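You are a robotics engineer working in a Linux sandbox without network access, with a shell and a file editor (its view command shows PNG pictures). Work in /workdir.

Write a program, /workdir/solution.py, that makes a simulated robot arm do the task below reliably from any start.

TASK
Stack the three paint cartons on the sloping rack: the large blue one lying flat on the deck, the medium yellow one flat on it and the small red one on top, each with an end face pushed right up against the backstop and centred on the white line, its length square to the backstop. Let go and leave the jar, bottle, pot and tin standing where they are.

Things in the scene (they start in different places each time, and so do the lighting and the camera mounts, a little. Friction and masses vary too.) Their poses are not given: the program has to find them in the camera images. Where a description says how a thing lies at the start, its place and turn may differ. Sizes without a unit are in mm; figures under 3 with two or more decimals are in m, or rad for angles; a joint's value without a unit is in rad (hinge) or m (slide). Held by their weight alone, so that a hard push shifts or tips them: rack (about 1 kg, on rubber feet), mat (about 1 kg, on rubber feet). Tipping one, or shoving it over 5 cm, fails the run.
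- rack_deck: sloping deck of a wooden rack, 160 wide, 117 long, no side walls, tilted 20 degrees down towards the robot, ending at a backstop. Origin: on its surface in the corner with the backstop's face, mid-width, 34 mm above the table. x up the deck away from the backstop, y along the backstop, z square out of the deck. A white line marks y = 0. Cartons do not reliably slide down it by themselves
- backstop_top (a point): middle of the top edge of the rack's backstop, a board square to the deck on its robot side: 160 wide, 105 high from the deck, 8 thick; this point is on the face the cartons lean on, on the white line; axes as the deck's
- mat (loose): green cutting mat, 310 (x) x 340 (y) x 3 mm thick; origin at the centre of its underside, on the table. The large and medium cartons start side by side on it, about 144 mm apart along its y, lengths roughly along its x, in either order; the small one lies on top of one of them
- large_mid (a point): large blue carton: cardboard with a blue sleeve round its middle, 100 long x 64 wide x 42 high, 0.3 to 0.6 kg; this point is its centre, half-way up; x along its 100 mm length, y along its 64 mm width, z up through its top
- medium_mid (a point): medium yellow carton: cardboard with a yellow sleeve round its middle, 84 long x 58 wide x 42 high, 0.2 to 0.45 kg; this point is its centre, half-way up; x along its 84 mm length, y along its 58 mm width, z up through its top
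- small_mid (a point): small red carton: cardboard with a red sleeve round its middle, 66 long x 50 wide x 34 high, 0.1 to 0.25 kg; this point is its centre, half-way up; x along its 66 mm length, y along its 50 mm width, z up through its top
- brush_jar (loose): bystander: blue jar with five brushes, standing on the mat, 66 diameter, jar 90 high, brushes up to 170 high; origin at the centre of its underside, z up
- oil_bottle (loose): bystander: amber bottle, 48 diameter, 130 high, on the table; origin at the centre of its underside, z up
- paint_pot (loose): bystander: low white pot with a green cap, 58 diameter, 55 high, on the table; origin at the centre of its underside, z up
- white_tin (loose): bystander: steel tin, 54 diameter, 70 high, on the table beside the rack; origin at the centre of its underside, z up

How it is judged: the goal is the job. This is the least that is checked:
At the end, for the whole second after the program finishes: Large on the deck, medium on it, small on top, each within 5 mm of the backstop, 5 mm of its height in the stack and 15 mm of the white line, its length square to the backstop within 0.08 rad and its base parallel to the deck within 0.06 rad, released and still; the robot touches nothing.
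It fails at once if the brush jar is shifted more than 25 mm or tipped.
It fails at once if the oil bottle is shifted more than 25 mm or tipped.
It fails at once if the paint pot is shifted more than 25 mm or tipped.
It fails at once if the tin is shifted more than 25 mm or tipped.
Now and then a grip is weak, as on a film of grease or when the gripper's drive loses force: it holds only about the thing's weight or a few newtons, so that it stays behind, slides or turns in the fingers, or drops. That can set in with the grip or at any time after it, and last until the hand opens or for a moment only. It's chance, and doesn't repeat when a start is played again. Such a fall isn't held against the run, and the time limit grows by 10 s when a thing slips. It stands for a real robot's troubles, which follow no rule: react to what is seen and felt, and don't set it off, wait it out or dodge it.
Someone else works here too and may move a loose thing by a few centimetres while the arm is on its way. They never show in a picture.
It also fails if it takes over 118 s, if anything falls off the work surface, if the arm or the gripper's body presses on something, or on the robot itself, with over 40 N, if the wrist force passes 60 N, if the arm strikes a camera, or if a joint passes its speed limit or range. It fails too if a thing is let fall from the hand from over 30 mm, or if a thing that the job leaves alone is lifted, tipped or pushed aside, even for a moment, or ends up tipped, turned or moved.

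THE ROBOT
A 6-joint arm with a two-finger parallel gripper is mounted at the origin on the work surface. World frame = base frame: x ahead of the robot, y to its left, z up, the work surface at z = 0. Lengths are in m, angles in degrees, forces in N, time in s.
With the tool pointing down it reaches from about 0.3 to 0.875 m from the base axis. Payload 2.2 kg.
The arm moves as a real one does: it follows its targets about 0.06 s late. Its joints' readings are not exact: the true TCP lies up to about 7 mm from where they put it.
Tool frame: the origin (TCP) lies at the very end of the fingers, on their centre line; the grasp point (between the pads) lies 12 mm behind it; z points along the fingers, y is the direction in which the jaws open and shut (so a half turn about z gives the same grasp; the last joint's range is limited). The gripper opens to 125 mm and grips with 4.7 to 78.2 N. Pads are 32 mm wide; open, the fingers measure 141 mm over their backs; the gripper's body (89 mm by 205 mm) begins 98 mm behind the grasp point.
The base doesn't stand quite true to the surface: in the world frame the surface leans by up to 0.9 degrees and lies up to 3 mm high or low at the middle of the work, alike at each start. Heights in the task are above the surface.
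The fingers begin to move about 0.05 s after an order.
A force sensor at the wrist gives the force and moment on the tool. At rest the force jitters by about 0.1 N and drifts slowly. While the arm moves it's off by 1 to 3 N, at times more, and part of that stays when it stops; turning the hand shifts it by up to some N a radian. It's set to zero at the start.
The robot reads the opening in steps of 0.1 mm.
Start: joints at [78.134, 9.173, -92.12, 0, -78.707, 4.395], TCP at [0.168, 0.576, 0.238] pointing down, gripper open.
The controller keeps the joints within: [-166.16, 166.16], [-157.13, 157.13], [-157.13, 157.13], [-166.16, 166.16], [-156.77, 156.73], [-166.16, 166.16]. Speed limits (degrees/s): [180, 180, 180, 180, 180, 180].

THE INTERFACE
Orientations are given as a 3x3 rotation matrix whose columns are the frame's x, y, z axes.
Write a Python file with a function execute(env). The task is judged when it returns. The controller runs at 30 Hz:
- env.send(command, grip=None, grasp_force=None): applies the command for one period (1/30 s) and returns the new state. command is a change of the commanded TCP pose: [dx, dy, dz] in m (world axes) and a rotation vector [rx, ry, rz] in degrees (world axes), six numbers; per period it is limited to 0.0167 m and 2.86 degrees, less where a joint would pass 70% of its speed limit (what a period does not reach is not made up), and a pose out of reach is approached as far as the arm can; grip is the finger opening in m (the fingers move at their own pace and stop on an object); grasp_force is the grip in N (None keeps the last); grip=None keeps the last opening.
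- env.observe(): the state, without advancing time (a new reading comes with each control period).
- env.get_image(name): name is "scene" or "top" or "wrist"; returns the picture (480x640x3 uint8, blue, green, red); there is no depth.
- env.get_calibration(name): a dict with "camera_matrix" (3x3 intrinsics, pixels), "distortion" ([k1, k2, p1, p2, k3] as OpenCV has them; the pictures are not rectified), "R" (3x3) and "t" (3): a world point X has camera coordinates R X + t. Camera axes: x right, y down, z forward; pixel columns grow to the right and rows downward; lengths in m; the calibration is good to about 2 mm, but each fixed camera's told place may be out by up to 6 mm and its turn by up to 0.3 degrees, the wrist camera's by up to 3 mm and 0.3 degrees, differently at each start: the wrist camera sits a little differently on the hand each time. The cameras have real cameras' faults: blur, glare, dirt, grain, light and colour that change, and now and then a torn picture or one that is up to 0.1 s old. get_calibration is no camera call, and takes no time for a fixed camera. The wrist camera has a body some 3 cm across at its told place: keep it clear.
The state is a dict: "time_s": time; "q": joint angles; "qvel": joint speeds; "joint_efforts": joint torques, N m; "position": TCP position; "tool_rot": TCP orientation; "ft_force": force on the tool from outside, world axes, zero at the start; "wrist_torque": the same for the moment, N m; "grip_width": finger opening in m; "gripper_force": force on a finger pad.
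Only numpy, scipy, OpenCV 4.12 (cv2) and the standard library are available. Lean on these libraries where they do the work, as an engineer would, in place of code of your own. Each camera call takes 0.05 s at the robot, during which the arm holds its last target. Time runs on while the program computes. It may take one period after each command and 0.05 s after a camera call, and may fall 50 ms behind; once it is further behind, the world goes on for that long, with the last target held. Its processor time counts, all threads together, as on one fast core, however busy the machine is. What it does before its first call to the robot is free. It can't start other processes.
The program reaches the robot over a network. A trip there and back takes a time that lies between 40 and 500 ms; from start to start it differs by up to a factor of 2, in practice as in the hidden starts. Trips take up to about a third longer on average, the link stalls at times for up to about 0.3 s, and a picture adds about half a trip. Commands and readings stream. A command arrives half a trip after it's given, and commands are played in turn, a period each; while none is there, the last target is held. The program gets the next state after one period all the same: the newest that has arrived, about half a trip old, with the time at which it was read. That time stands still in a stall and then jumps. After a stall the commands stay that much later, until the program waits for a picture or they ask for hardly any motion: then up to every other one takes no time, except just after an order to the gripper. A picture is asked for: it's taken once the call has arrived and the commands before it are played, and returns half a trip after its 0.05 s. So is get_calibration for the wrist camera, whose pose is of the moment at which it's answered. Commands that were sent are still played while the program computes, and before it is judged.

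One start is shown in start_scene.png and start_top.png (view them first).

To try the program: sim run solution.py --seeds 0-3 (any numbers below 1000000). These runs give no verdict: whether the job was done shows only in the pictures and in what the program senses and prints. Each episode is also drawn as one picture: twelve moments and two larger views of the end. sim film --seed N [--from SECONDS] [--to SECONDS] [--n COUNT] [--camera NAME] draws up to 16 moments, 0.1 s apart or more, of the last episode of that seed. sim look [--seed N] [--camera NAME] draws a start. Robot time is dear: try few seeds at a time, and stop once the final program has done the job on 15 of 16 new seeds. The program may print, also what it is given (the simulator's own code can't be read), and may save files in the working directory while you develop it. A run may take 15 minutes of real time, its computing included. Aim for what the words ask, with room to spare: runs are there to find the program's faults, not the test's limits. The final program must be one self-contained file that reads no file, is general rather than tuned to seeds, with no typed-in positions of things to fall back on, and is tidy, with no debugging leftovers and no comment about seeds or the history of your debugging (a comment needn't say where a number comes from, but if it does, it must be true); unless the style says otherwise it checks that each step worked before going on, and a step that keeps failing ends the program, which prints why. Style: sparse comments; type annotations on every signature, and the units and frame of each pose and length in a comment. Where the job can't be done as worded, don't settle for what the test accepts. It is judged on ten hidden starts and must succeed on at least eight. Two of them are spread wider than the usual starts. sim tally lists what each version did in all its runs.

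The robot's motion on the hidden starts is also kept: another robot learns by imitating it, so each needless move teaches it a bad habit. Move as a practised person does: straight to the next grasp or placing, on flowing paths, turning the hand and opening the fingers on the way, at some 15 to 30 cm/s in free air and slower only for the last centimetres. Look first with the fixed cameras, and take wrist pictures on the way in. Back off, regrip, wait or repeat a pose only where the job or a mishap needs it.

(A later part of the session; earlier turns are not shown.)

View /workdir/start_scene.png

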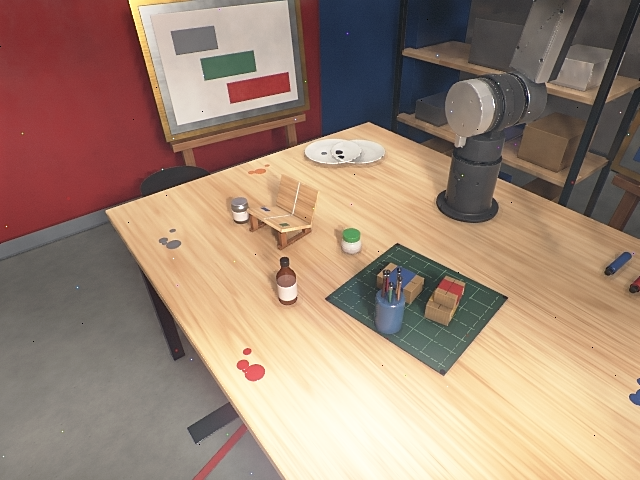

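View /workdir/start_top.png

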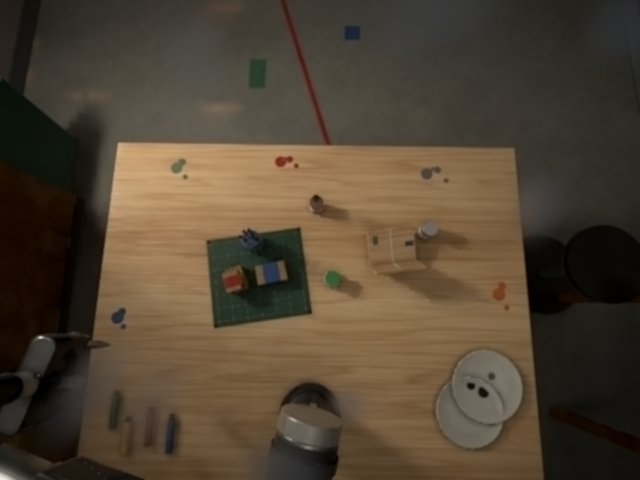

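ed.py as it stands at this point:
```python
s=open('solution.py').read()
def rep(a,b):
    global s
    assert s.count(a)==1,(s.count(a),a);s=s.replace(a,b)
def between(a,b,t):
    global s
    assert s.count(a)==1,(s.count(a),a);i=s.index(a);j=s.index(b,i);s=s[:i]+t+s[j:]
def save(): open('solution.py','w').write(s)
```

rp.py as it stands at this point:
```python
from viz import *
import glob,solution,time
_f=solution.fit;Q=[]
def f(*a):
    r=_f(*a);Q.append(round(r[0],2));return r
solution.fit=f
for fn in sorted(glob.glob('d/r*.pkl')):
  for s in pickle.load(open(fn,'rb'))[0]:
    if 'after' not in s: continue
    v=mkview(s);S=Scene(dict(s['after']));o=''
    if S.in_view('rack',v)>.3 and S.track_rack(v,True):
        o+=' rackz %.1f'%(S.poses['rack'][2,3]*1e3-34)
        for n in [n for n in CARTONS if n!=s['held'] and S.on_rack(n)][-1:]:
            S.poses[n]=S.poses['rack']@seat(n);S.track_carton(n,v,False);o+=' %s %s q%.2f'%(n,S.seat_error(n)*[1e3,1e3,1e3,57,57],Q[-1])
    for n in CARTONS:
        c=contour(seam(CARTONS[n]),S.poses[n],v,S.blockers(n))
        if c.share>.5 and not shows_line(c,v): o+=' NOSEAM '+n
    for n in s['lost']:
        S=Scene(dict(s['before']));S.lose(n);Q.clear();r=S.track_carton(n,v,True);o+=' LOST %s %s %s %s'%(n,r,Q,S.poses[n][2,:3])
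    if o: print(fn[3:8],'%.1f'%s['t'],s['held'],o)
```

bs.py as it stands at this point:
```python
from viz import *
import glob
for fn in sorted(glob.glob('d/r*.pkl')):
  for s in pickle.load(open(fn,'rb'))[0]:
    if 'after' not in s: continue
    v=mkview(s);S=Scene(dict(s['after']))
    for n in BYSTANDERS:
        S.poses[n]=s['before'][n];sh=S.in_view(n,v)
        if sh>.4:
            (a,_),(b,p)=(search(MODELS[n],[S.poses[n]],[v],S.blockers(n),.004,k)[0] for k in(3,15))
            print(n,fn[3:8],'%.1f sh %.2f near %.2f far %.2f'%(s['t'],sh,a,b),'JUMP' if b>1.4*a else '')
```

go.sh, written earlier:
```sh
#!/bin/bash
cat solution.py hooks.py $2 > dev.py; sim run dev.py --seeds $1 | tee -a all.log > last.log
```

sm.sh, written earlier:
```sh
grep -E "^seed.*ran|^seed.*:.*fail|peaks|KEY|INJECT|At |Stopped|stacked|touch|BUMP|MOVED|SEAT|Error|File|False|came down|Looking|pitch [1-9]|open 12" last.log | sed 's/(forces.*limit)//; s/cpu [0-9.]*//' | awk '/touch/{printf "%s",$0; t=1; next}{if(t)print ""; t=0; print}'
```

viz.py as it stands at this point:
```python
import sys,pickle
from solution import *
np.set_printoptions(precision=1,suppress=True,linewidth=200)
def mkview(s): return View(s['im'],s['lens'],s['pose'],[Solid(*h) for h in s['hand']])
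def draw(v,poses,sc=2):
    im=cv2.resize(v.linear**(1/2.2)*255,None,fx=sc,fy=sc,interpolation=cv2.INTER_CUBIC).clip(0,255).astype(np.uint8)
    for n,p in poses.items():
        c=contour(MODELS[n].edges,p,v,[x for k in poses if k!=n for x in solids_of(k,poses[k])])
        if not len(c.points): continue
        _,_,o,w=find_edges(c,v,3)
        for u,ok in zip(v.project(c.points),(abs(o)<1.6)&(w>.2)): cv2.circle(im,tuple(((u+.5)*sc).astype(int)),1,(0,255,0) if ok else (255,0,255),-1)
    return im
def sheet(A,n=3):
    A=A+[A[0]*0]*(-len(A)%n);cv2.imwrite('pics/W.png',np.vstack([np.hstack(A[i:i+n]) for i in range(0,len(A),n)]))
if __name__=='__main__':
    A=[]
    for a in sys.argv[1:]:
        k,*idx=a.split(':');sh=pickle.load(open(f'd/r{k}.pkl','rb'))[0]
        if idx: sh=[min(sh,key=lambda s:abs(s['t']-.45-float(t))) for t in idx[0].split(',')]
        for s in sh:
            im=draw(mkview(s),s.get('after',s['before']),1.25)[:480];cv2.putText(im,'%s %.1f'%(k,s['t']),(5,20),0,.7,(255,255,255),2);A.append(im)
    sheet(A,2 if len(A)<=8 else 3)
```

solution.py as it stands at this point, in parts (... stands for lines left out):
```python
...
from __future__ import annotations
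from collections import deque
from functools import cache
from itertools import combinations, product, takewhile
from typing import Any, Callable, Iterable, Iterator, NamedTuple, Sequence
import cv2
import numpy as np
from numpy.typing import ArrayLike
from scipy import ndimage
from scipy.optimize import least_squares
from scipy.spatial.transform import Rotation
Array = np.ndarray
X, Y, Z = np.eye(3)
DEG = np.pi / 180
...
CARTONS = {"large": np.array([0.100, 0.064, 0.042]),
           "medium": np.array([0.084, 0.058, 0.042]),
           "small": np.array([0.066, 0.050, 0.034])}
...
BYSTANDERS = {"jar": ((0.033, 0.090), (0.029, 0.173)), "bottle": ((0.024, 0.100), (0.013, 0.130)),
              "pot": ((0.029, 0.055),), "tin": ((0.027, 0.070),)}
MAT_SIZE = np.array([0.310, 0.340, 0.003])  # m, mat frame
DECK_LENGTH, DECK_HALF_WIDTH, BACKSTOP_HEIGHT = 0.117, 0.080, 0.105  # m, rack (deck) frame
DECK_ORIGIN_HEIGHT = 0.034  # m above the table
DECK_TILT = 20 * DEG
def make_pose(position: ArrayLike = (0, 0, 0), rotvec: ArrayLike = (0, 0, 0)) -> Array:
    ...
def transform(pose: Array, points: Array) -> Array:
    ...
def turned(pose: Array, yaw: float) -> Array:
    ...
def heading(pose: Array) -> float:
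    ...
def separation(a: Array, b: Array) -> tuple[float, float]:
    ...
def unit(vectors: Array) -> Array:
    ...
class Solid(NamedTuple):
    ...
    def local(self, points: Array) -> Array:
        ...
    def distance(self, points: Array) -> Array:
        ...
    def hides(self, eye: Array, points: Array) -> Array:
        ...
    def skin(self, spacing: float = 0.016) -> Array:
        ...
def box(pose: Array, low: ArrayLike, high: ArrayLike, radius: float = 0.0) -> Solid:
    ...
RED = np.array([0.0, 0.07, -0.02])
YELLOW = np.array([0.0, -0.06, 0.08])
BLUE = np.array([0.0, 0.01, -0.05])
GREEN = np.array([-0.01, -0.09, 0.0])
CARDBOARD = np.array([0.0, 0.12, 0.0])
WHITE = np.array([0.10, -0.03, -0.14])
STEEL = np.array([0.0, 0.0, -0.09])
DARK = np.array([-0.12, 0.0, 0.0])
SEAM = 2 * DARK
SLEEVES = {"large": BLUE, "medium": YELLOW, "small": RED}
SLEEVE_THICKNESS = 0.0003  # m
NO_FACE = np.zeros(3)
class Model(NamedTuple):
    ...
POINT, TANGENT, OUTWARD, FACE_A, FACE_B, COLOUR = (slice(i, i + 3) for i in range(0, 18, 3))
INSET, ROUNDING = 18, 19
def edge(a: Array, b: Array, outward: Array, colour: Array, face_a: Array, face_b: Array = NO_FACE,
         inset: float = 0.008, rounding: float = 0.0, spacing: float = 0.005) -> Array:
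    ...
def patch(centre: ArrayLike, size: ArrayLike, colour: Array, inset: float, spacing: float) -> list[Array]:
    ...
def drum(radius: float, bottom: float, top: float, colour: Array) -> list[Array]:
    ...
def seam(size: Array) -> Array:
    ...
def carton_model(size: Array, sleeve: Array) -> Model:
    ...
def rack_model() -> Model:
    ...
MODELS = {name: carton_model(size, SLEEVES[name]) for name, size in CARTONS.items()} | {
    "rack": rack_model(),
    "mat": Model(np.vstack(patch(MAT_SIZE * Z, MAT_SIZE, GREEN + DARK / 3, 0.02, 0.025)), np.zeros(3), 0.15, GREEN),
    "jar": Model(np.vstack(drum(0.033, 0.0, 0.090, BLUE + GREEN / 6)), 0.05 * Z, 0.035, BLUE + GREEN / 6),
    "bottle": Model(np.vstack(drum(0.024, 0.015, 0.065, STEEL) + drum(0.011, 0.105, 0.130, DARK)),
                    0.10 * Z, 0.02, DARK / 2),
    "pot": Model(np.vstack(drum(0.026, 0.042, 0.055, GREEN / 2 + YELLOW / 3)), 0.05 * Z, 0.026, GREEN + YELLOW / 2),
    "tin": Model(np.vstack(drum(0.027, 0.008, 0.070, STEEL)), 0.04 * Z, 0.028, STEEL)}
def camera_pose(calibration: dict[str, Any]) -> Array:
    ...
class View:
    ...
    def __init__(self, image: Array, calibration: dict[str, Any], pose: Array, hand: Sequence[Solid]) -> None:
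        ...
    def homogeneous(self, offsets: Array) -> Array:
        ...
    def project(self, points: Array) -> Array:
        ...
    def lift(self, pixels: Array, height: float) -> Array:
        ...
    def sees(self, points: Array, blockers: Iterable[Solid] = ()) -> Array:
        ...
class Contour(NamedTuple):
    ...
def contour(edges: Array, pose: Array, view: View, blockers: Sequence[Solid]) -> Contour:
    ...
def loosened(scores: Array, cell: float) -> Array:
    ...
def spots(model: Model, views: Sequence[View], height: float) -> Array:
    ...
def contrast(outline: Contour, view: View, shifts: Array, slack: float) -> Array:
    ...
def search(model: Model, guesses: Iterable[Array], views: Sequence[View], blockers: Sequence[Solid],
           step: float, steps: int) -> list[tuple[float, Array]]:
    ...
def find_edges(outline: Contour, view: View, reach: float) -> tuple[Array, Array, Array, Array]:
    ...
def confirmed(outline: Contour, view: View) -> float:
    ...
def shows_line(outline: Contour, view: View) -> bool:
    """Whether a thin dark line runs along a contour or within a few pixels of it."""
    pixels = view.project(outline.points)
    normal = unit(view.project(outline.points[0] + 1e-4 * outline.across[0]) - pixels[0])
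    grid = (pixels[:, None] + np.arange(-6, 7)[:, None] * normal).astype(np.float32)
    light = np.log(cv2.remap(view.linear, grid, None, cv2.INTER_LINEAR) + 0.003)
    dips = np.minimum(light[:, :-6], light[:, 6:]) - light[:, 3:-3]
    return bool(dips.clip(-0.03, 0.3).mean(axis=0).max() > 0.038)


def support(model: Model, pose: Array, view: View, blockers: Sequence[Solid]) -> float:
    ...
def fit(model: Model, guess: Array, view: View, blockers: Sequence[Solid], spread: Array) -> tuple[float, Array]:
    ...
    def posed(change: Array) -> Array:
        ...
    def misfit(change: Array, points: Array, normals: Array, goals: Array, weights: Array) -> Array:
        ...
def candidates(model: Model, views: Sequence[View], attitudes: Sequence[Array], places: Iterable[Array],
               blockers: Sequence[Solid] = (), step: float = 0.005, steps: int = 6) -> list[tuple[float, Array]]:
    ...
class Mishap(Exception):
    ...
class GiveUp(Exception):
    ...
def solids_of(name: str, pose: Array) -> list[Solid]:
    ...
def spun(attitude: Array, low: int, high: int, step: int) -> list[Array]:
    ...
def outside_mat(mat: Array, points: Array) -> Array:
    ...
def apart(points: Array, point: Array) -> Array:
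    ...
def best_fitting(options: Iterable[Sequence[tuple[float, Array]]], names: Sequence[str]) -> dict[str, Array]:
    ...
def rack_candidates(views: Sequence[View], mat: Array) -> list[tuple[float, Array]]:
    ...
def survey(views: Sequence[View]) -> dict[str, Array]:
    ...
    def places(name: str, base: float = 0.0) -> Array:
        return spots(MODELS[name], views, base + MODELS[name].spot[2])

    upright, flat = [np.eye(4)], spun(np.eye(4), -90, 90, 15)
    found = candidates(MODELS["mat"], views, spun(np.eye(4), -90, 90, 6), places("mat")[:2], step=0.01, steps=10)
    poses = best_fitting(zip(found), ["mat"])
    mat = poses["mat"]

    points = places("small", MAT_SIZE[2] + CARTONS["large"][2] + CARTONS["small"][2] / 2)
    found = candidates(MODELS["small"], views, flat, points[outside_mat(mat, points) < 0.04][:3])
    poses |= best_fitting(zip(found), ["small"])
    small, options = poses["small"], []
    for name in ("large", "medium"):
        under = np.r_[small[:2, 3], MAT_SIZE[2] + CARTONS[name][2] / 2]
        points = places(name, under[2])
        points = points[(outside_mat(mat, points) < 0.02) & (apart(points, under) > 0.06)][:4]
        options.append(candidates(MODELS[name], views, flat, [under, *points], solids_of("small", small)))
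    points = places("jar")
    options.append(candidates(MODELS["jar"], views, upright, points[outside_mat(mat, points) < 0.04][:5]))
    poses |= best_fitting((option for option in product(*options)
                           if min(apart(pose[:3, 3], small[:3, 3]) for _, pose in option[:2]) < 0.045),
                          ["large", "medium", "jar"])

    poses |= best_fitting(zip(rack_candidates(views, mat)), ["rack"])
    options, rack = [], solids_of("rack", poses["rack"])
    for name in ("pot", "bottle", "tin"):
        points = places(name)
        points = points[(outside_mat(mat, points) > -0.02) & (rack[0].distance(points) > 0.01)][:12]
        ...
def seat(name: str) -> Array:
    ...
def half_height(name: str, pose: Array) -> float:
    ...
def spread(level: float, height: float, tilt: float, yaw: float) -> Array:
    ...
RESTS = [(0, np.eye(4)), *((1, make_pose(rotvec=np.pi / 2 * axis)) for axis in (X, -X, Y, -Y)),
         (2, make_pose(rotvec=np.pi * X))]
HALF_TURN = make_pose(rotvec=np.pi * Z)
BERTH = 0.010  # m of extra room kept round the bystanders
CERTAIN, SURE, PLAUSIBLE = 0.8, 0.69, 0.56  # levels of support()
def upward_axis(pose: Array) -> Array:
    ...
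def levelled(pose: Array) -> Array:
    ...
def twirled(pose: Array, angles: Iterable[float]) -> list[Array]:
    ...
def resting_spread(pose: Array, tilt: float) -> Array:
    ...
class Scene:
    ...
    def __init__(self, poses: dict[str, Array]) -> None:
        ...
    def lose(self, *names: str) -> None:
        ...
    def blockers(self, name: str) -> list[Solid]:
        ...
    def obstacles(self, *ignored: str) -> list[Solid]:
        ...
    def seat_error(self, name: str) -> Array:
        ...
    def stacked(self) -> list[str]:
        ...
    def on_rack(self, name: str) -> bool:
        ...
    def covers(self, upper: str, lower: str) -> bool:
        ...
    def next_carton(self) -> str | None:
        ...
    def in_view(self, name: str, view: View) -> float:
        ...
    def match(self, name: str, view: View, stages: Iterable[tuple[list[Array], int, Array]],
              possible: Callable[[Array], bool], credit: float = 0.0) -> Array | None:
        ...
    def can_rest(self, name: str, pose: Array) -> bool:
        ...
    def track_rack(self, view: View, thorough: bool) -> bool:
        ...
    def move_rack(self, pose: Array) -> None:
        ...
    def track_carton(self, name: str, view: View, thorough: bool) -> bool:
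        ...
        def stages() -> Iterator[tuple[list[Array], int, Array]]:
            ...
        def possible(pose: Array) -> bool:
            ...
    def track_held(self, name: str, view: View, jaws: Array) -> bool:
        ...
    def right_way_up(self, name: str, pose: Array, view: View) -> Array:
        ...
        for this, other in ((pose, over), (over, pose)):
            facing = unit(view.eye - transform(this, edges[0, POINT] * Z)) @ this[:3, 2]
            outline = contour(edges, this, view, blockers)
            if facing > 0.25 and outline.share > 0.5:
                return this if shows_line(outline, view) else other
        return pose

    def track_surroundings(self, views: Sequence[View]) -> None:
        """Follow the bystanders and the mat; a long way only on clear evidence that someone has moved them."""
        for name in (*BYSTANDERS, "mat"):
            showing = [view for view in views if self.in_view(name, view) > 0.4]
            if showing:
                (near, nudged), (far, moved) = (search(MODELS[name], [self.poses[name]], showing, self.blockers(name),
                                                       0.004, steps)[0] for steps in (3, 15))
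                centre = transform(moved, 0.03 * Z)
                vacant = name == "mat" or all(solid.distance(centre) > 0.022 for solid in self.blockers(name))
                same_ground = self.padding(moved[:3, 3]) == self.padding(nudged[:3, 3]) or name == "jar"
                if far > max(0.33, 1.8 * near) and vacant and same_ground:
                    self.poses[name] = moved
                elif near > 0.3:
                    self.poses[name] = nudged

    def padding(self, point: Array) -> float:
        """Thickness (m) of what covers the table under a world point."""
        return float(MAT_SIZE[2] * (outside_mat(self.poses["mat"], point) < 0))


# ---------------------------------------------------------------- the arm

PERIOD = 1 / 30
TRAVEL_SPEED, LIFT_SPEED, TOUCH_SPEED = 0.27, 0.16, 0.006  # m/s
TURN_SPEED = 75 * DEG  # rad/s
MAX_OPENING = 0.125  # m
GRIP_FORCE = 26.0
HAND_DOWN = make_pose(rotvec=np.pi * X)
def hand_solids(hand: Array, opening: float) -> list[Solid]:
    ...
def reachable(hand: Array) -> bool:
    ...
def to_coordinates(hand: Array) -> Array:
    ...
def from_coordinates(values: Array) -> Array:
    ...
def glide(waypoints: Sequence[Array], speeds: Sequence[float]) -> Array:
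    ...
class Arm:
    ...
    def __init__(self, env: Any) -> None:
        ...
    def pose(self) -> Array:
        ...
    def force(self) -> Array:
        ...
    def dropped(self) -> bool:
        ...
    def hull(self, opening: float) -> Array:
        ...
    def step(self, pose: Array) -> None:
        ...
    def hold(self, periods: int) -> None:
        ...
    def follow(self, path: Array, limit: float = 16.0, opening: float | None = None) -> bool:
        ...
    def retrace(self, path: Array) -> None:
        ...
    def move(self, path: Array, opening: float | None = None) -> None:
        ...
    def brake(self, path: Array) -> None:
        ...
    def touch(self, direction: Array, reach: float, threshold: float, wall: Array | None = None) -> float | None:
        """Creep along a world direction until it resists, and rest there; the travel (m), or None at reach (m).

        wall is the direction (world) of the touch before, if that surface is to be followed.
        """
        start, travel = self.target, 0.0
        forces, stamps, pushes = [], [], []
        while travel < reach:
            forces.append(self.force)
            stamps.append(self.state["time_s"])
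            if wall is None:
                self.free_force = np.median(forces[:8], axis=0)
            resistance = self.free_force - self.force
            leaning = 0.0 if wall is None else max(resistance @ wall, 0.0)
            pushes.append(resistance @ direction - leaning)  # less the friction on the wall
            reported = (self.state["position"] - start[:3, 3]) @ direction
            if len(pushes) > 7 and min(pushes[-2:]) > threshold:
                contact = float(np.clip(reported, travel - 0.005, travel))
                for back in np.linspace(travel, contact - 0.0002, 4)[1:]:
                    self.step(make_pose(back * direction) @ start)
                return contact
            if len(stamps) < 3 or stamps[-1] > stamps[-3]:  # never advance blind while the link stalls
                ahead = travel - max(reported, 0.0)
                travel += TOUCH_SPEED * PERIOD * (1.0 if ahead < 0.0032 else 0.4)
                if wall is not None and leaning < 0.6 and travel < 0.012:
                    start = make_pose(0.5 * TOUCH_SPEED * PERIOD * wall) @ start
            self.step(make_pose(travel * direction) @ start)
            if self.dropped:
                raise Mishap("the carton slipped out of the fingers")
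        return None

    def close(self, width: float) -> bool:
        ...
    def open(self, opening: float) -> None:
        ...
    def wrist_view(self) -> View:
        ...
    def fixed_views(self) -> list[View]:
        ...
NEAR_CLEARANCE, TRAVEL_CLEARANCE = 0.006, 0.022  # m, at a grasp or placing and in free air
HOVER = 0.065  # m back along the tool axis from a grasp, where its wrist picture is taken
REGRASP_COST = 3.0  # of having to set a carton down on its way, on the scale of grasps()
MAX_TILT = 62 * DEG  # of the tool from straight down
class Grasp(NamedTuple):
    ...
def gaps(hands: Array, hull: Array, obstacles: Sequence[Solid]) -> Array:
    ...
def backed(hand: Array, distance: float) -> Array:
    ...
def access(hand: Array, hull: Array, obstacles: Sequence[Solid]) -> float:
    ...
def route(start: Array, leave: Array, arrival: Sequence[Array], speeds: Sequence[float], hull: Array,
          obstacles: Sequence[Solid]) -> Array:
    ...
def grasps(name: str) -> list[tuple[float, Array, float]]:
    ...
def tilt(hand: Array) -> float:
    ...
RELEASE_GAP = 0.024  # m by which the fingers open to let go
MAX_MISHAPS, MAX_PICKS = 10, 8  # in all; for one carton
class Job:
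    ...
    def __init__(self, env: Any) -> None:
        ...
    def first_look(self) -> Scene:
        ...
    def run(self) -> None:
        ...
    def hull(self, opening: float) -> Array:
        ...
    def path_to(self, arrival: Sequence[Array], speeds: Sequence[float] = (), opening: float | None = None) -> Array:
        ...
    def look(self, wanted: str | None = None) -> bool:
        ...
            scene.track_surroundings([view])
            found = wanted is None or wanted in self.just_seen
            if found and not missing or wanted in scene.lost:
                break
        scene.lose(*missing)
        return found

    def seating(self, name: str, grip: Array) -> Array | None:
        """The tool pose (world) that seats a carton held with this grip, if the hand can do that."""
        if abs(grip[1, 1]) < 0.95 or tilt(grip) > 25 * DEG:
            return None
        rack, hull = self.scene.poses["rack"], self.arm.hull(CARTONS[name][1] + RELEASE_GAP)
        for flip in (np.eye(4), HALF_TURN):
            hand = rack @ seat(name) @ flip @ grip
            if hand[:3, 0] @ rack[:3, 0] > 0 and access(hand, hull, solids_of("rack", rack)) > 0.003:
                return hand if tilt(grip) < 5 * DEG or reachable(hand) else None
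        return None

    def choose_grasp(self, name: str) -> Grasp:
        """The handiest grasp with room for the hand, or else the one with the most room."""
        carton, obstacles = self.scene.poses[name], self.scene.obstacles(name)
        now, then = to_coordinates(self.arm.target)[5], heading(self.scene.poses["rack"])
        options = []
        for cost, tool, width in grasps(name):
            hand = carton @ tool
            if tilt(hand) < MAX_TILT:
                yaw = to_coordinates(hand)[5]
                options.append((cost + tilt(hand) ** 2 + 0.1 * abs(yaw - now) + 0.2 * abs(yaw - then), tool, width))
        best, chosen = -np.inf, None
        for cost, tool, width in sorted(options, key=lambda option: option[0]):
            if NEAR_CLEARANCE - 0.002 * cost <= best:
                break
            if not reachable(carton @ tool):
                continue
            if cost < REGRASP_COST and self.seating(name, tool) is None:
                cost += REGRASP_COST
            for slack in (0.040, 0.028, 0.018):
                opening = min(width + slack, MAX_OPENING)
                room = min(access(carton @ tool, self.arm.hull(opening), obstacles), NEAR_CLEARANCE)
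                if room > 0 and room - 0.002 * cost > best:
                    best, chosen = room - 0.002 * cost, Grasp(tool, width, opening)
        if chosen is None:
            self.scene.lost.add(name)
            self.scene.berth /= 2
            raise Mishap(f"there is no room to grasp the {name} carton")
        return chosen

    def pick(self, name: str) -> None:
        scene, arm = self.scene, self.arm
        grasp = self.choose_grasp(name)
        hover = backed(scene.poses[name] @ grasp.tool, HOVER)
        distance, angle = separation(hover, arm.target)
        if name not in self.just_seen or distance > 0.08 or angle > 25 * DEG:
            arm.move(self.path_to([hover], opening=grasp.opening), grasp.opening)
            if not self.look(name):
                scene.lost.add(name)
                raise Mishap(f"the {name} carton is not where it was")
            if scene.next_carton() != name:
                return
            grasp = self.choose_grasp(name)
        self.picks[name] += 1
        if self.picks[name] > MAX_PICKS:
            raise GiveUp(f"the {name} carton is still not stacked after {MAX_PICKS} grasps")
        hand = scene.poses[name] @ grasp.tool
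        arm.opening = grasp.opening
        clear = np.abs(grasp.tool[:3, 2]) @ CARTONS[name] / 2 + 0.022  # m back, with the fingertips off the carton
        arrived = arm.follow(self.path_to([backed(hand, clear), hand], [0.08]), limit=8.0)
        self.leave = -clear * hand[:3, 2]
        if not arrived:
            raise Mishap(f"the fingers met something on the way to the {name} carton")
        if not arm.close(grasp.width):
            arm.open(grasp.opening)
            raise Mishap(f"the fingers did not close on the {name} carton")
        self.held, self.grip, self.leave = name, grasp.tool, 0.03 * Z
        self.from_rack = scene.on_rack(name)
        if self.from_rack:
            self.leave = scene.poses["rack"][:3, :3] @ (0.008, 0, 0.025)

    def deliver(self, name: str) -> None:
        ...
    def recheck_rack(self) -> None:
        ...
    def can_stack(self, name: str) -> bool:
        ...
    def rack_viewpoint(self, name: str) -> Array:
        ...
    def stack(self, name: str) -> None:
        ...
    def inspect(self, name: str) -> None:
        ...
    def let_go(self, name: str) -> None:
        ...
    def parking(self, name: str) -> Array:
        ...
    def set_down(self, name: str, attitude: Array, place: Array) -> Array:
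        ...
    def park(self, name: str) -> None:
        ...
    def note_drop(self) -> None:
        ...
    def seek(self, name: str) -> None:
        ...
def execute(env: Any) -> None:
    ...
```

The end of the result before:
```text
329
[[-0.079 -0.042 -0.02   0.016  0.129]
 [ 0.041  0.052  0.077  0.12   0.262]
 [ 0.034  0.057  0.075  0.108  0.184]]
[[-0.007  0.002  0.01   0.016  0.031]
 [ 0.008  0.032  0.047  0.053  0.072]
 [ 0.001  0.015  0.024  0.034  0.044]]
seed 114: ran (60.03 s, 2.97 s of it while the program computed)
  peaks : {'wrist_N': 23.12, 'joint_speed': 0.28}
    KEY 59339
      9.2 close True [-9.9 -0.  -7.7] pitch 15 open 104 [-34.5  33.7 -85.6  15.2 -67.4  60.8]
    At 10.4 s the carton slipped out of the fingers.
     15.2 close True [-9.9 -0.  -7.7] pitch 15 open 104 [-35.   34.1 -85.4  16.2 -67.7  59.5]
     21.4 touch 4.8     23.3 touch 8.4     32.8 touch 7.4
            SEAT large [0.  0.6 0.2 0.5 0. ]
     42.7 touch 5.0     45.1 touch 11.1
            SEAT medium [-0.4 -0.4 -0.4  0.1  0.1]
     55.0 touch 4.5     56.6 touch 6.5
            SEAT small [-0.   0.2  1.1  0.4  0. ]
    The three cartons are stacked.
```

```bash
cd /workdir; python3 - <<'E'
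from ed import *
rep("np.arange(-7, 8)[:, None]","np.arange(-6, 7)[:, None]")
rep("+ 0.003).mean(axis=2)","+ 0.003)")
rep("np.median(dips, axis=0).max() > 0.025","dips.clip(-0.03, 0.3).mean(axis=0).max() > 0.038")
save()
E
python3 rp.py | grep -E "NOSEAM|Error" | awk '{print $1,$2,$NF}' | tr '\n' ';'; echo; ./go.sh 115-124; sh sm.sh
```

```text
13855 46.2 -0.1];42520 6.2 small;74237 7.7 large;
seed 115: ran (57.74 s, 2.83 s of it while the program computed)
  peaks : {'wrist_N': 21.39, 'joint_speed': 0.58}
    KEY 44440
     12.1 touch 5.2     21.3 touch 3.0     22.1 touch 2.4
           MOVED jar [-4. 28.  0.][0. 0. 0.]
     27.9 close True [ 0. -0. -3.] pitch 0 open 124 [ -7.   33.2 -85.9   0.  -60.7 -64.8]
     31.7 touch 6.9
            SEAT large [ 0.3 -0.9  3.6  0.8  0.1]
     42.3 touch 4.0     43.5 touch 4.8
            SEAT medium [-0.1  2.7  0.6 -0.   0.1]
     53.6 touch 3.8     54.4 touch 1.9
            SEAT small [ 0.3  0.8  2.8 -0.3  0. ]
    The three cartons are stacked.
seed 116: ran (66.33 s, 3.44 s of it while the program computed)
  peaks : {'wrist_N': 17.8, 'joint_speed': 0.42}
    KEY 71534
      9.5 close True [ 2.1 -0.  -7.7] pitch 15 open 104 [ 28.2  28.4 -96.7 -18.  -49.8  75.3]
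     17.0 touch 2.8     26.7 touch 6.0     28.5 touch 7.6     38.3 touch 7.4
            SEAT large [-0.1  1.3  2.5 -1.1  0. ]
     49.1 touch 8.1     50.4 touch 5.7
            SEAT medium [-0.7 -1.  -1.6 -0.1  0. ]
     61.5 touch 6.3     63.1 touch 7.8
            SEAT small [-0.6 -0.5  1.1 -0.5  0. ]
    The three cartons are stacked.
seed 117: ran (51.43 s, 2.08 s of it while the program computed)
  peaks : {'wrist_N': 20.65, 'joint_speed': 0.38}
    KEY 81726
     10.7 touch 4.8     20.9 touch 5.7     22.9 touch 10.4
            SEAT large [-0.6  0.7  0.5 -0.3  0.1]
     33.5 touch 5.9     35.1 touch 6.4
            SEAT medium [-1.1 -1.2 -1.   0.1  0.1]
     46.7 touch 6.8     48.1 touch 5.7
            SEAT small [-0.8 -0.8  0.8 -0.6  0. ]
    The three cartons are stacked.
seed 118: ran (51.83 s, 2.79 s of it while the program computed)
  peaks : {'wrist_N': 35.87, 'joint_speed': 0.61}
    KEY 81675
     13.2 touch 3.3     22.8 touch 2.9     23.7 touch 3.4
     29.5 close True [-9.9 -0.  -7.7] pitch 15 open 98 [ -13.7    9.1 -121.3  -12.2  -37.    38.2]
            SEAT large [-0.  -1.5  5.5 -0.5  0. ]
     35.2 touch 4.0     36.6 touch 3.9
            SEAT medium [-0.2  2.6 -1.  -0.3  0.1]
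     47.2 touch 3.8     48.3 touch 3.7
            SEAT small [-0.2 -0.8  2.  -0.3  0. ]
    The three cartons are stacked.
seed 119: ran (53.38 s, 2.29 s of it while the program computed)
  peaks : {'wrist_N': 14.03, 'joint_speed': 0.3}
    KEY 52562
     13.1 touch 6.1     14.6 touch 5.5     24.3 touch 5.1
            SEAT large [ 0.4  1.6  2.6 -0.1  0. ]
     34.6 touch 6.7     36.4 touch 7.5
            SEAT medium [-0.1 -1.8 -1.8  1.1  0.1]
     48.3 touch 6.4     50.2 touch 7.0
            SEAT small [ 0.2 -0.5  1.   0.1  0. ]
    The three cartons are stacked.
seed 120: ran (52.56 s, 2.36 s of it while the program computed)
  peaks : {'wrist_N': 17.19, 'joint_speed': 0.25}
    KEY 57911
     13.6 touch 7.1     14.8 touch 5.0     24.4 touch 6.4
            SEAT large [-0.4 -0.1  1.9 -0.9  0.1]
     35.1 touch 7.0     36.7 touch 5.7
            SEAT medium [ 0.4 -1.9  1.5  0.6  0. ]
     48.1 touch 7.1     49.2 touch 5.1
            SEAT small [-0.7 -1.   3.  -0.7  0. ]
    The three cartons are stacked.
seed 121: ran (46.81 s, 1.79 s of it while the program computed)
  peaks : {'wrist_N': 20.17, 'joint_speed': 0.53}
    KEY 86384
     12.2 touch 6.3     13.2 touch 4.6     21.7 touch 3.5
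            SEAT large [-0.3  0.6  2.5  0.4  0.1]
     31.1 touch 6.1     32.3 touch 5.1
           MOVED tin [ 20. -36.   0.][0. 0. 0.]
            SEAT medium [-0.9 -1.9 -1.   0.5  0.1]
     42.5 touch 6.2     43.5 touch 3.6
           MOVED tin [ 0. 24.  0.][0. 0. 0.]
            SEAT small [-0.7 -2.2  3.   0.   0. ]
    The three cartons are stacked.
seed 122: ran (52.63 s, 2.58 s of it while the program computed)
  peaks : {'wrist_N': 15.54, 'joint_speed': 0.32}
    KEY 54525
     13.1 touch 6.4     14.3 touch 4.3     24.1 touch 6.4
            SEAT large [ 1.4 -0.   3.4  0.1  0.1]
     34.8 touch 7.7     36.1 touch 5.9
           MOVED tin [  8. -36.   0.][0. 0. 0.]
            SEAT medium [-0.5 -2.2 -0.5 -0.   0. ]
     48.0 touch 6.8     49.5 touch 5.5
           MOVED tin [-4. 44.  0.][0. 0. 0.]
            SEAT small [ 1.  -0.6  1.5 -0.9  0. ]
    The three cartons are stacked.
seed 123: ran (52.17 s, 2.62 s of it while the program computed)
  peaks : {'wrist_N': 27.87, 'joint_speed': 0.45}
    KEY 55965
     15.3 touch 4.9     17.2 touch 8.1     26.4 touch 5.1
            SEAT large [0.7 0.  1.1 0.2 0. ]
     35.8 touch 2.0     37.5 touch 8.7
            SEAT medium [ 0.2 -1.7  0.8  0.   0.1]
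     47.2 touch 1.9     48.7 touch 5.4
            SEAT small [-0.6 -1.1  1.8  0.1  0. ]
    The three cartons are stacked.
seed 124: ran (50.07 s, 2.81 s of it while the program computed)
  peaks : {'wrist_N': 27.66, 'joint_speed': 0.35}
    KEY 90240
     11.7 touch 1.7     20.5 touch 3.5     22.0 touch 5.5
            SEAT large [ 1.5 -1.4  2.2 -0.2  0.1]
     33.7 touch 2.5     34.9 touch 5.2
            SEAT medium [-0.4  0.5  0.3 -0.   0.1]
     45.2 touch 3.5     46.7 touch 5.6
            SEAT small [0.5 0.6 1.4 0.2 0. ]
    The three cartons are stacked.
```

```bash
cd /workdir; sed -n '/KEY 44440/,/ 27.9/p;/KEY 71534/,/ 26.7/p' last.log; python3 viz.py 44440:5,14,25.5 71534:4.5,11.5 86384:39 54525:44.5,51; cat > pk.py <<'E'
import sys,pickle,numpy as np
for k in sys.argv[1:]:
    log=pickle.load(open(f'd/r{k}.pkl','rb'))[1];s=max((l[2] for l in log),key=lambda s:np.linalg.norm(s['ft_force']));print(k,s['time_s'],s['tool_rot'].T@s['ft_force'])
E
python3 pk.py 81675 55965 90240
```

View /workdir/pics/W.png

```text
    KEY 44440
      2.3 survey {'mat': (627, -129, 24), 'small': (585, -74, 37), 'large': (599, -59, 20), 'medium': (685, -149, -27), 'jar': (709, -50, 0), 'rack': (437, 293, -16), 'pot': (380, 20, 0), 'bottle': (815, 95, 0), 'tin': (490, 135, 0)}
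      5.6 look small
           small q 0.28 0.67 0.39 0.36 max 0.67 n5 [ 2.9 17.7 -0.6][-0.  -0.   1.4]
           large q 0.51 0.97 max 0.97 n2 [-3.7 12.3 -2.6][ 0.   0.  -0.7]
           medium q 0.26 0.94 max 0.94 n2 [ 2.  19.7 -2.4][ 0.  -0.1 -4.9]
           cpu 0.32
      8.3 close True [ 0. -0. -4.] pitch 0 open 90 [  -1.1   17.1 -103.2   -0.   -59.6  -40. ]
      9.5 look None
           small q 0.95 max 0.95 n1 [-1.1  0.6 -0.9][0.  0.2 0.1]
           large q 0.70 0.70 max 0.70 n2 [ 0.6 -0.  -0.7][ 0.  -0.  -0.1]
           cpu 0.10
     12.1 touch 5.2
     13.7 look large
           medium q 0.90 max 0.90 n1 [ 0.4 -2.6 -2.2][ 0. -0.  0.]
           large q 0.79 0.79 max 0.79 n2 [-0.2 -1.1  0.8][0. 0. 0.]
           cpu 0.09
     16.0 close True [ 0. -0. -8.] pitch 0 open 104 [  -0.3   21.5 -103.1    0.1  -55.4  -19.6]
     17.9 look rack
           large q 0.83 max 0.83 n1 [-0.6  0.4  0.7][ 0.  -0.1  0.1]
           rack q 0.96 max 0.96 n1 [ 0.3  9.3 -6. ][ 1.  -0.   1.2]
           small q 0.90 max 0.90 n1 [ 0.7 -4.4 -0.9][-0.  -0.   0.2]
           cpu 0.10
     21.3 touch 3.0
     22.1 touch 2.4
     25.3 look medium
           medium q 0.99 max 0.99 n1 [-0.8  2.6  3.4][ 0.  -0.   0.2]
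           small q 0.71 0.75 max 0.75 n2 [-3.6  4.8 -0.4][-0.   0.   2.7]
           MOVED jar [-4. 28.  0.][0. 0. 0.]
           cpu 0.08
     27.9 close True [ 0. -0. -3.] pitch 0 open 124 [ -7.   33.2 -85.9   0.  -60.7 -64.8]
    KEY 71534
      1.9 survey {'mat': (659, 275, 18), 'small': (624, 335, 27), 'large': (679, 205, -40), 'medium': (620, 340, 7), 'jar': (785, 260, 0), 'rack': (587, -236, -18), 'pot': (360, -28, 0), 'bottle': (630, -14, 0), 'tin': (305, 666, 0)}
      4.9 look large
           small q 0.45 0.98 max 0.98 n2 [-3.7  3.7  1. ][ 0.  -0.1  5.6]
           large q 0.78 0.95 max 0.95 n2 [-7.6  3.5  1.3][-0.  -0.1  4. ]
           cpu 0.13
      9.5 close True [ 2.1 -0.  -7.7] pitch 15 open 104 [ 28.2  28.4 -96.7 -18.  -49.8  75.3]
     12.4 look rack
           large q 0.48 0.97 max 0.97 n2 [4.1 0.5 2.8][ 0.   3.1 -0.1]
           rack q 1.00 max 1.00 n1 [5.8 3.2 2.2][1.  0.  1.8]
           cpu 0.08
     15.1 look None
           large q 0.96 max 0.96 n1 [-0.  -0.   0.3][0.  0.1 0. ]
           cpu 0.03
     17.0 touch 2.8
     18.6 look large
           large q 1.00 max 1.00 n1 [ 1.2 -0.  -3.3][-0.   0.1  0. ]
           cpu 0.04
     20.8 close True [ 0. -0. -8.] pitch 0 open 104 [  -3.7    7.5 -120.    -0.   -52.5   14.9]
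     23.1 look rack
           large q 0.83 max 0.83 n1 [-0.1  1.7 -3.6][ 0.   0.3 -0. ]
           rack q 0.99 max 0.99 n1 [ 0.3  0.7 -0.3][-0.   0.  -0.2]
           cpu 0.06
     26.7 touch 6.0
81675 36.825 [ -8.13631672   4.27297076 -37.2862901 ]
55965 37.825 [ -7.26946035   1.0592623  -27.15336087]
90240 35.1583 [ -2.72925927  -1.36904403 -28.99053653]
```

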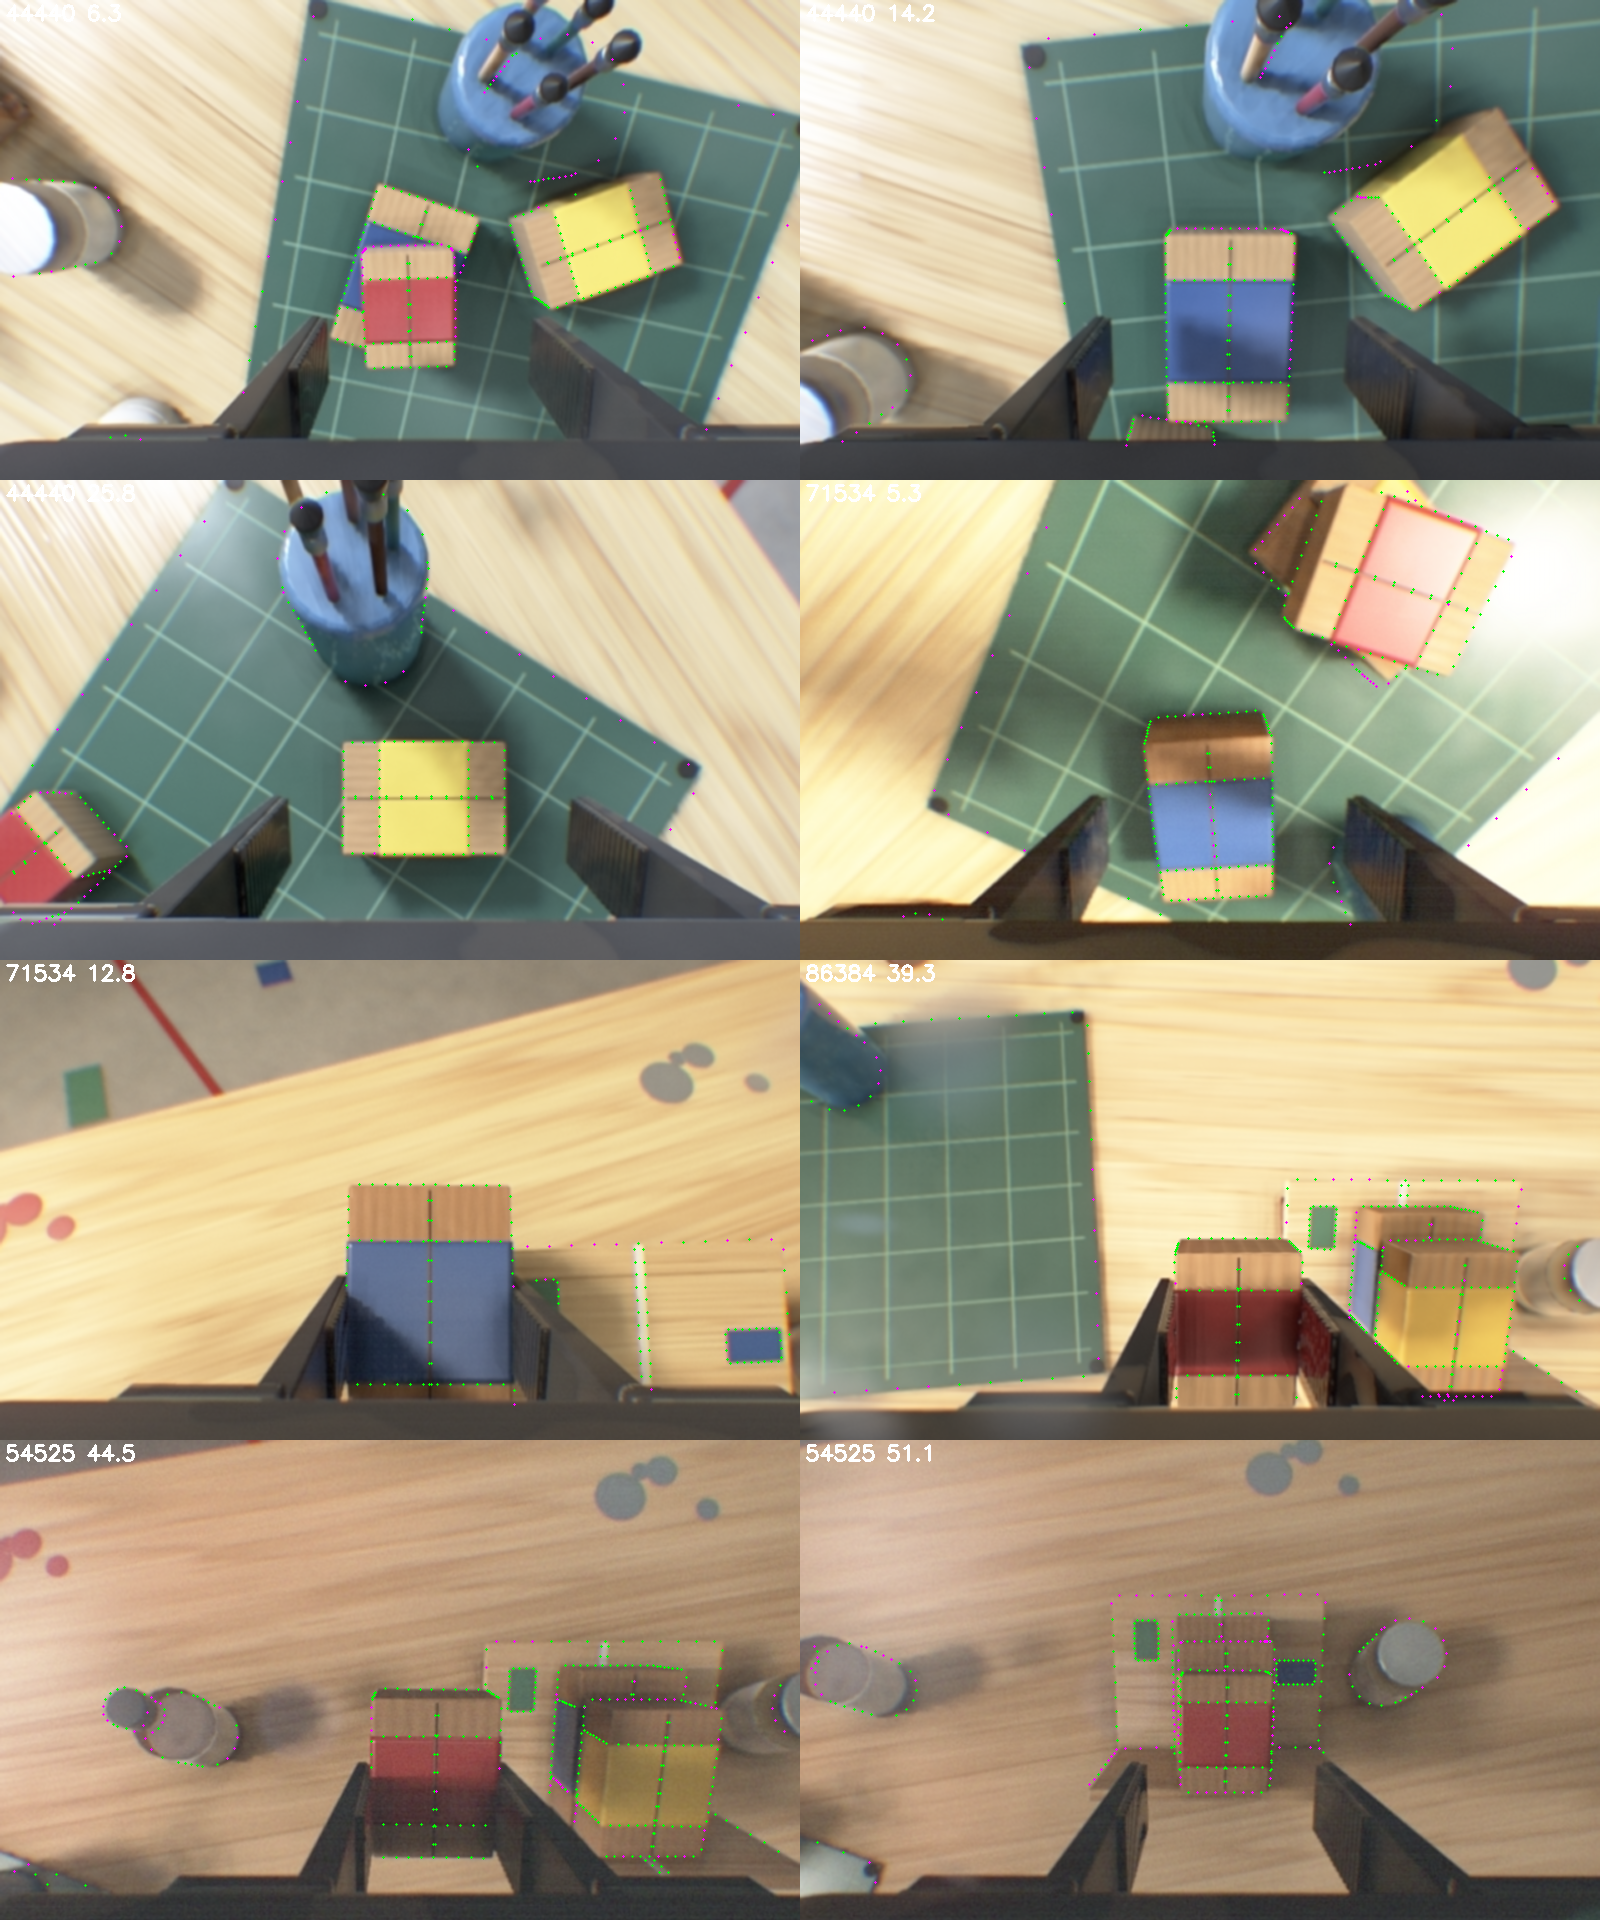

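```bash
cd /workdir; cat > bs.py <<'E'
from viz import *
import glob,collections
rng=np.random.default_rng(0);R=collections.defaultdict(list)
for fn in sorted(glob.glob('d/r*.pkl')):
  sh=[s for s in pickle.load(open(fn,'rb'))[0] if 'after' in s]
  for s in sh:
    v=mkview(s)
    S=Scene(dict(s['after']))
    for n in BYSTANDERS: S.poses[n]=s['before'][n]
    S.track_surroundings([v]);T=dict(S.poses)
    for n in BYSTANDERS:
        d=separation(T[n],s['before'][n])[0]
        if d>.018: print('jump',fn[3:8],round(s['t'],1),n,round(d*1e3),'from last',round(separation(T[n],sh[-1]['after'][n])[0]*1e3))
    vis={n:S.in_view(n,v) for n in BYSTANDERS}
    for n in BYSTANDERS: a=rng.uniform(0,7);S.poses[n]=make_pose((.03*np.cos(a),.03*np.sin(a),0))@T[n]
    S.track_surroundings([v])
    for n in BYSTANDERS:
        if vis[n]>.45: R[n].append(separation(T[n],S.poses[n])[0]<.009)
print({n:(len(r),np.mean(r).round(2)) for n,r in R.items()})
E
python3 bs.py | tail -1; python3 - <<'E'
from ed import *
between("    def track_surroundings","    def padding",'''    def track_surroundings(self, views: Sequence[View]) -> None:
        """Follow the bystanders and the mat; a long way only on clear evidence that someone has moved them."""
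        for name in (*BYSTANDERS, "mat"):
            model, blockers, last = MODELS[name], self.blockers(name), self.poses[name]
            showing = [view for view in views if self.in_view(name, view) > 0.25]
            if not showing:
                continue
            needed = 0.3
            for steps in (2, 15):
                rough = search(model, [last], showing, blockers, 0.004, steps)[0][1]
                score, pose = search(model, [rough], showing, blockers, 0.003, 1)[0]
                share = max(contour(model.edges, pose, view, blockers).share for view in showing)
                centre = transform(pose, 0.03 * Z)
                vacant = name == "mat" or all(solid.distance(centre) > 0.022 for solid in blockers)
                same_ground = name == "jar" or self.padding(centre) == self.padding(last[:3, 3])
                if score > needed and share > 0.4 and vacant and same_ground:
                    self.poses[name] = pose
                needed = max(needed, 1.4 * score)

''')
rep("""        points = points[(outside_mat(mat, points) > -0.02) &""","""        if name == "tin":
            points = points[rack[0].distance(points) < 0.25]  # it stands beside the rack
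        points = points[(outside_mat(mat, points) > -0.02) &""")
rep("def seating(self, name: str, grip: Array)","def seating(self, name: str, grip: Array, clearance: float = 0.001)")
rep("held with this grip, if the hand can do that.","held with this grip, if the hand keeps a clearance (m).")
rep("""solids_of("rack", rack)) > 0.003""","""solids_of("rack", rack)) > clearance""")
rep("self.seating(name, tool) is None","self.seating(name, tool, 0.0045) is None")
rep("def choose_grasp(self, name: str)","def choose_grasp(self, name: str, reluctance: float)")
rep("""or else the one with the most room.\"\"\"""","""or else the roomiest; reluctance is the cost of a rad of yaw.\"\"\"""")
rep("""                options.append((cost + tilt(hand) ** 2 + 0.1 * abs(yaw - now) + 0.2 * abs(yaw - then), tool, width))
""","""                if cost < REGRASP_COST and self.seating(name, tool, 0.0045) is None:
                    cost += REGRASP_COST
                cost += tilt(hand) ** 2 + reluctance * abs(yaw - now) + 0.2 * abs(yaw - then)
                options.append((cost, tool, width))
""")
rep("""            if cost < REGRASP_COST and self.seating(name, tool, 0.0045) is None:
                cost += REGRASP_COST
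            for slack""","""            for slack""")
rep("""        grasp = self.choose_grasp(name)
        hover""","""        grasp = self.choose_grasp(name, 0.1)
        hover""")
rep("grasp = self.choose_grasp(name)\n","grasp = self.choose_grasp(name, 0.6)\n")
rep("ahead < 0.0032","ahead < 0.0028")
save()
E
python3 bs.py
cat > sv.py <<'E'
from viz import *
import glob
for fn in sorted(glob.glob('d/r*.pkl')):
    sh,_,fx=pickle.load(open(fn,'rb'));sh=[s for s in sh if 'after' in s]
    P=survey([View(im,c,camera_pose(c),[]) for _,im,c in fx[:2]]);o=''
    for n in P:
        if n in CARTONS:
            k=next((i for i,s in enumerate(sh) if s['held']==n or n in s['lost']),len(sh));T=sh[k-1]['after'][n]
        else: T=sh[-1]['after'][n]
        d=apart(P[n][:3,3],T[:3,3])*1e3;a=((heading(P[n])-heading(T))/DEG+90)%180-90
        if d>15 or abs(a)>12: o+=' %s %.0fmm %.0fdeg'%(n,d,a)
    if o: print(fn[3:8],o)
for f in sorted(glob.glob('d/p*.pkl')):
    o=pickle.load(open(f,'rb'));survey([View(o[n][0],o[n][1],camera_pose(o[n][1]),[]) for n in('top','scene')])
E
OMP_NUM_THREADS=1 python3 sv.py
```

```text
{'jar': (120, np.float64(0.42)), 'bottle': (123, np.float64(0.83)), 'pot': (35, np.float64(0.8)), 'tin': (93, np.float64(0.6))}
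jump 44440 6.3 jar 25 from last 9
jump 44440 25.8 jar 28 from last 8
jump 54525 51.1 tin 47 from last 3
jump 56760 62.0 tin 44 from last 3
jump 57911 21.9 jar 25 from last 24
jump 74237 65.4 jar 25 from last 13
jump 74554 23.1 tin 20 from last 4
jump 86384 45.3 tin 24 from last 3
{'jar': (120, np.float64(0.82)), 'bottle': (125, np.float64(0.9)), 'pot': (34, np.float64(0.94)), 'tin': (103, np.float64(0.68))}
02938  medium 26mm -87deg
13855  medium 10mm -16deg
29150  medium 14mm -17deg
44440  small 18mm -1deg medium 20mm 5deg jar 16mm 0deg
48504  small 16mm 0deg
48923  bottle 20mm 0deg
52549  small 10mm -14deg medium 15mm 13deg rack 20mm -1deg
59339  small 15mm -0deg medium 19mm -4deg
62875  medium 16mm 3deg jar 16mm 0deg tin 16mm 0deg
71534  tin 1092mm 0deg
74237  jar 24mm 0deg
74554  bottle 16mm 0deg tin 16mm 0deg
76177  large 8mm -13deg
81675  small 18mm 10deg
86384  tin 23mm 0deg
90240  small 10mm 20deg
```

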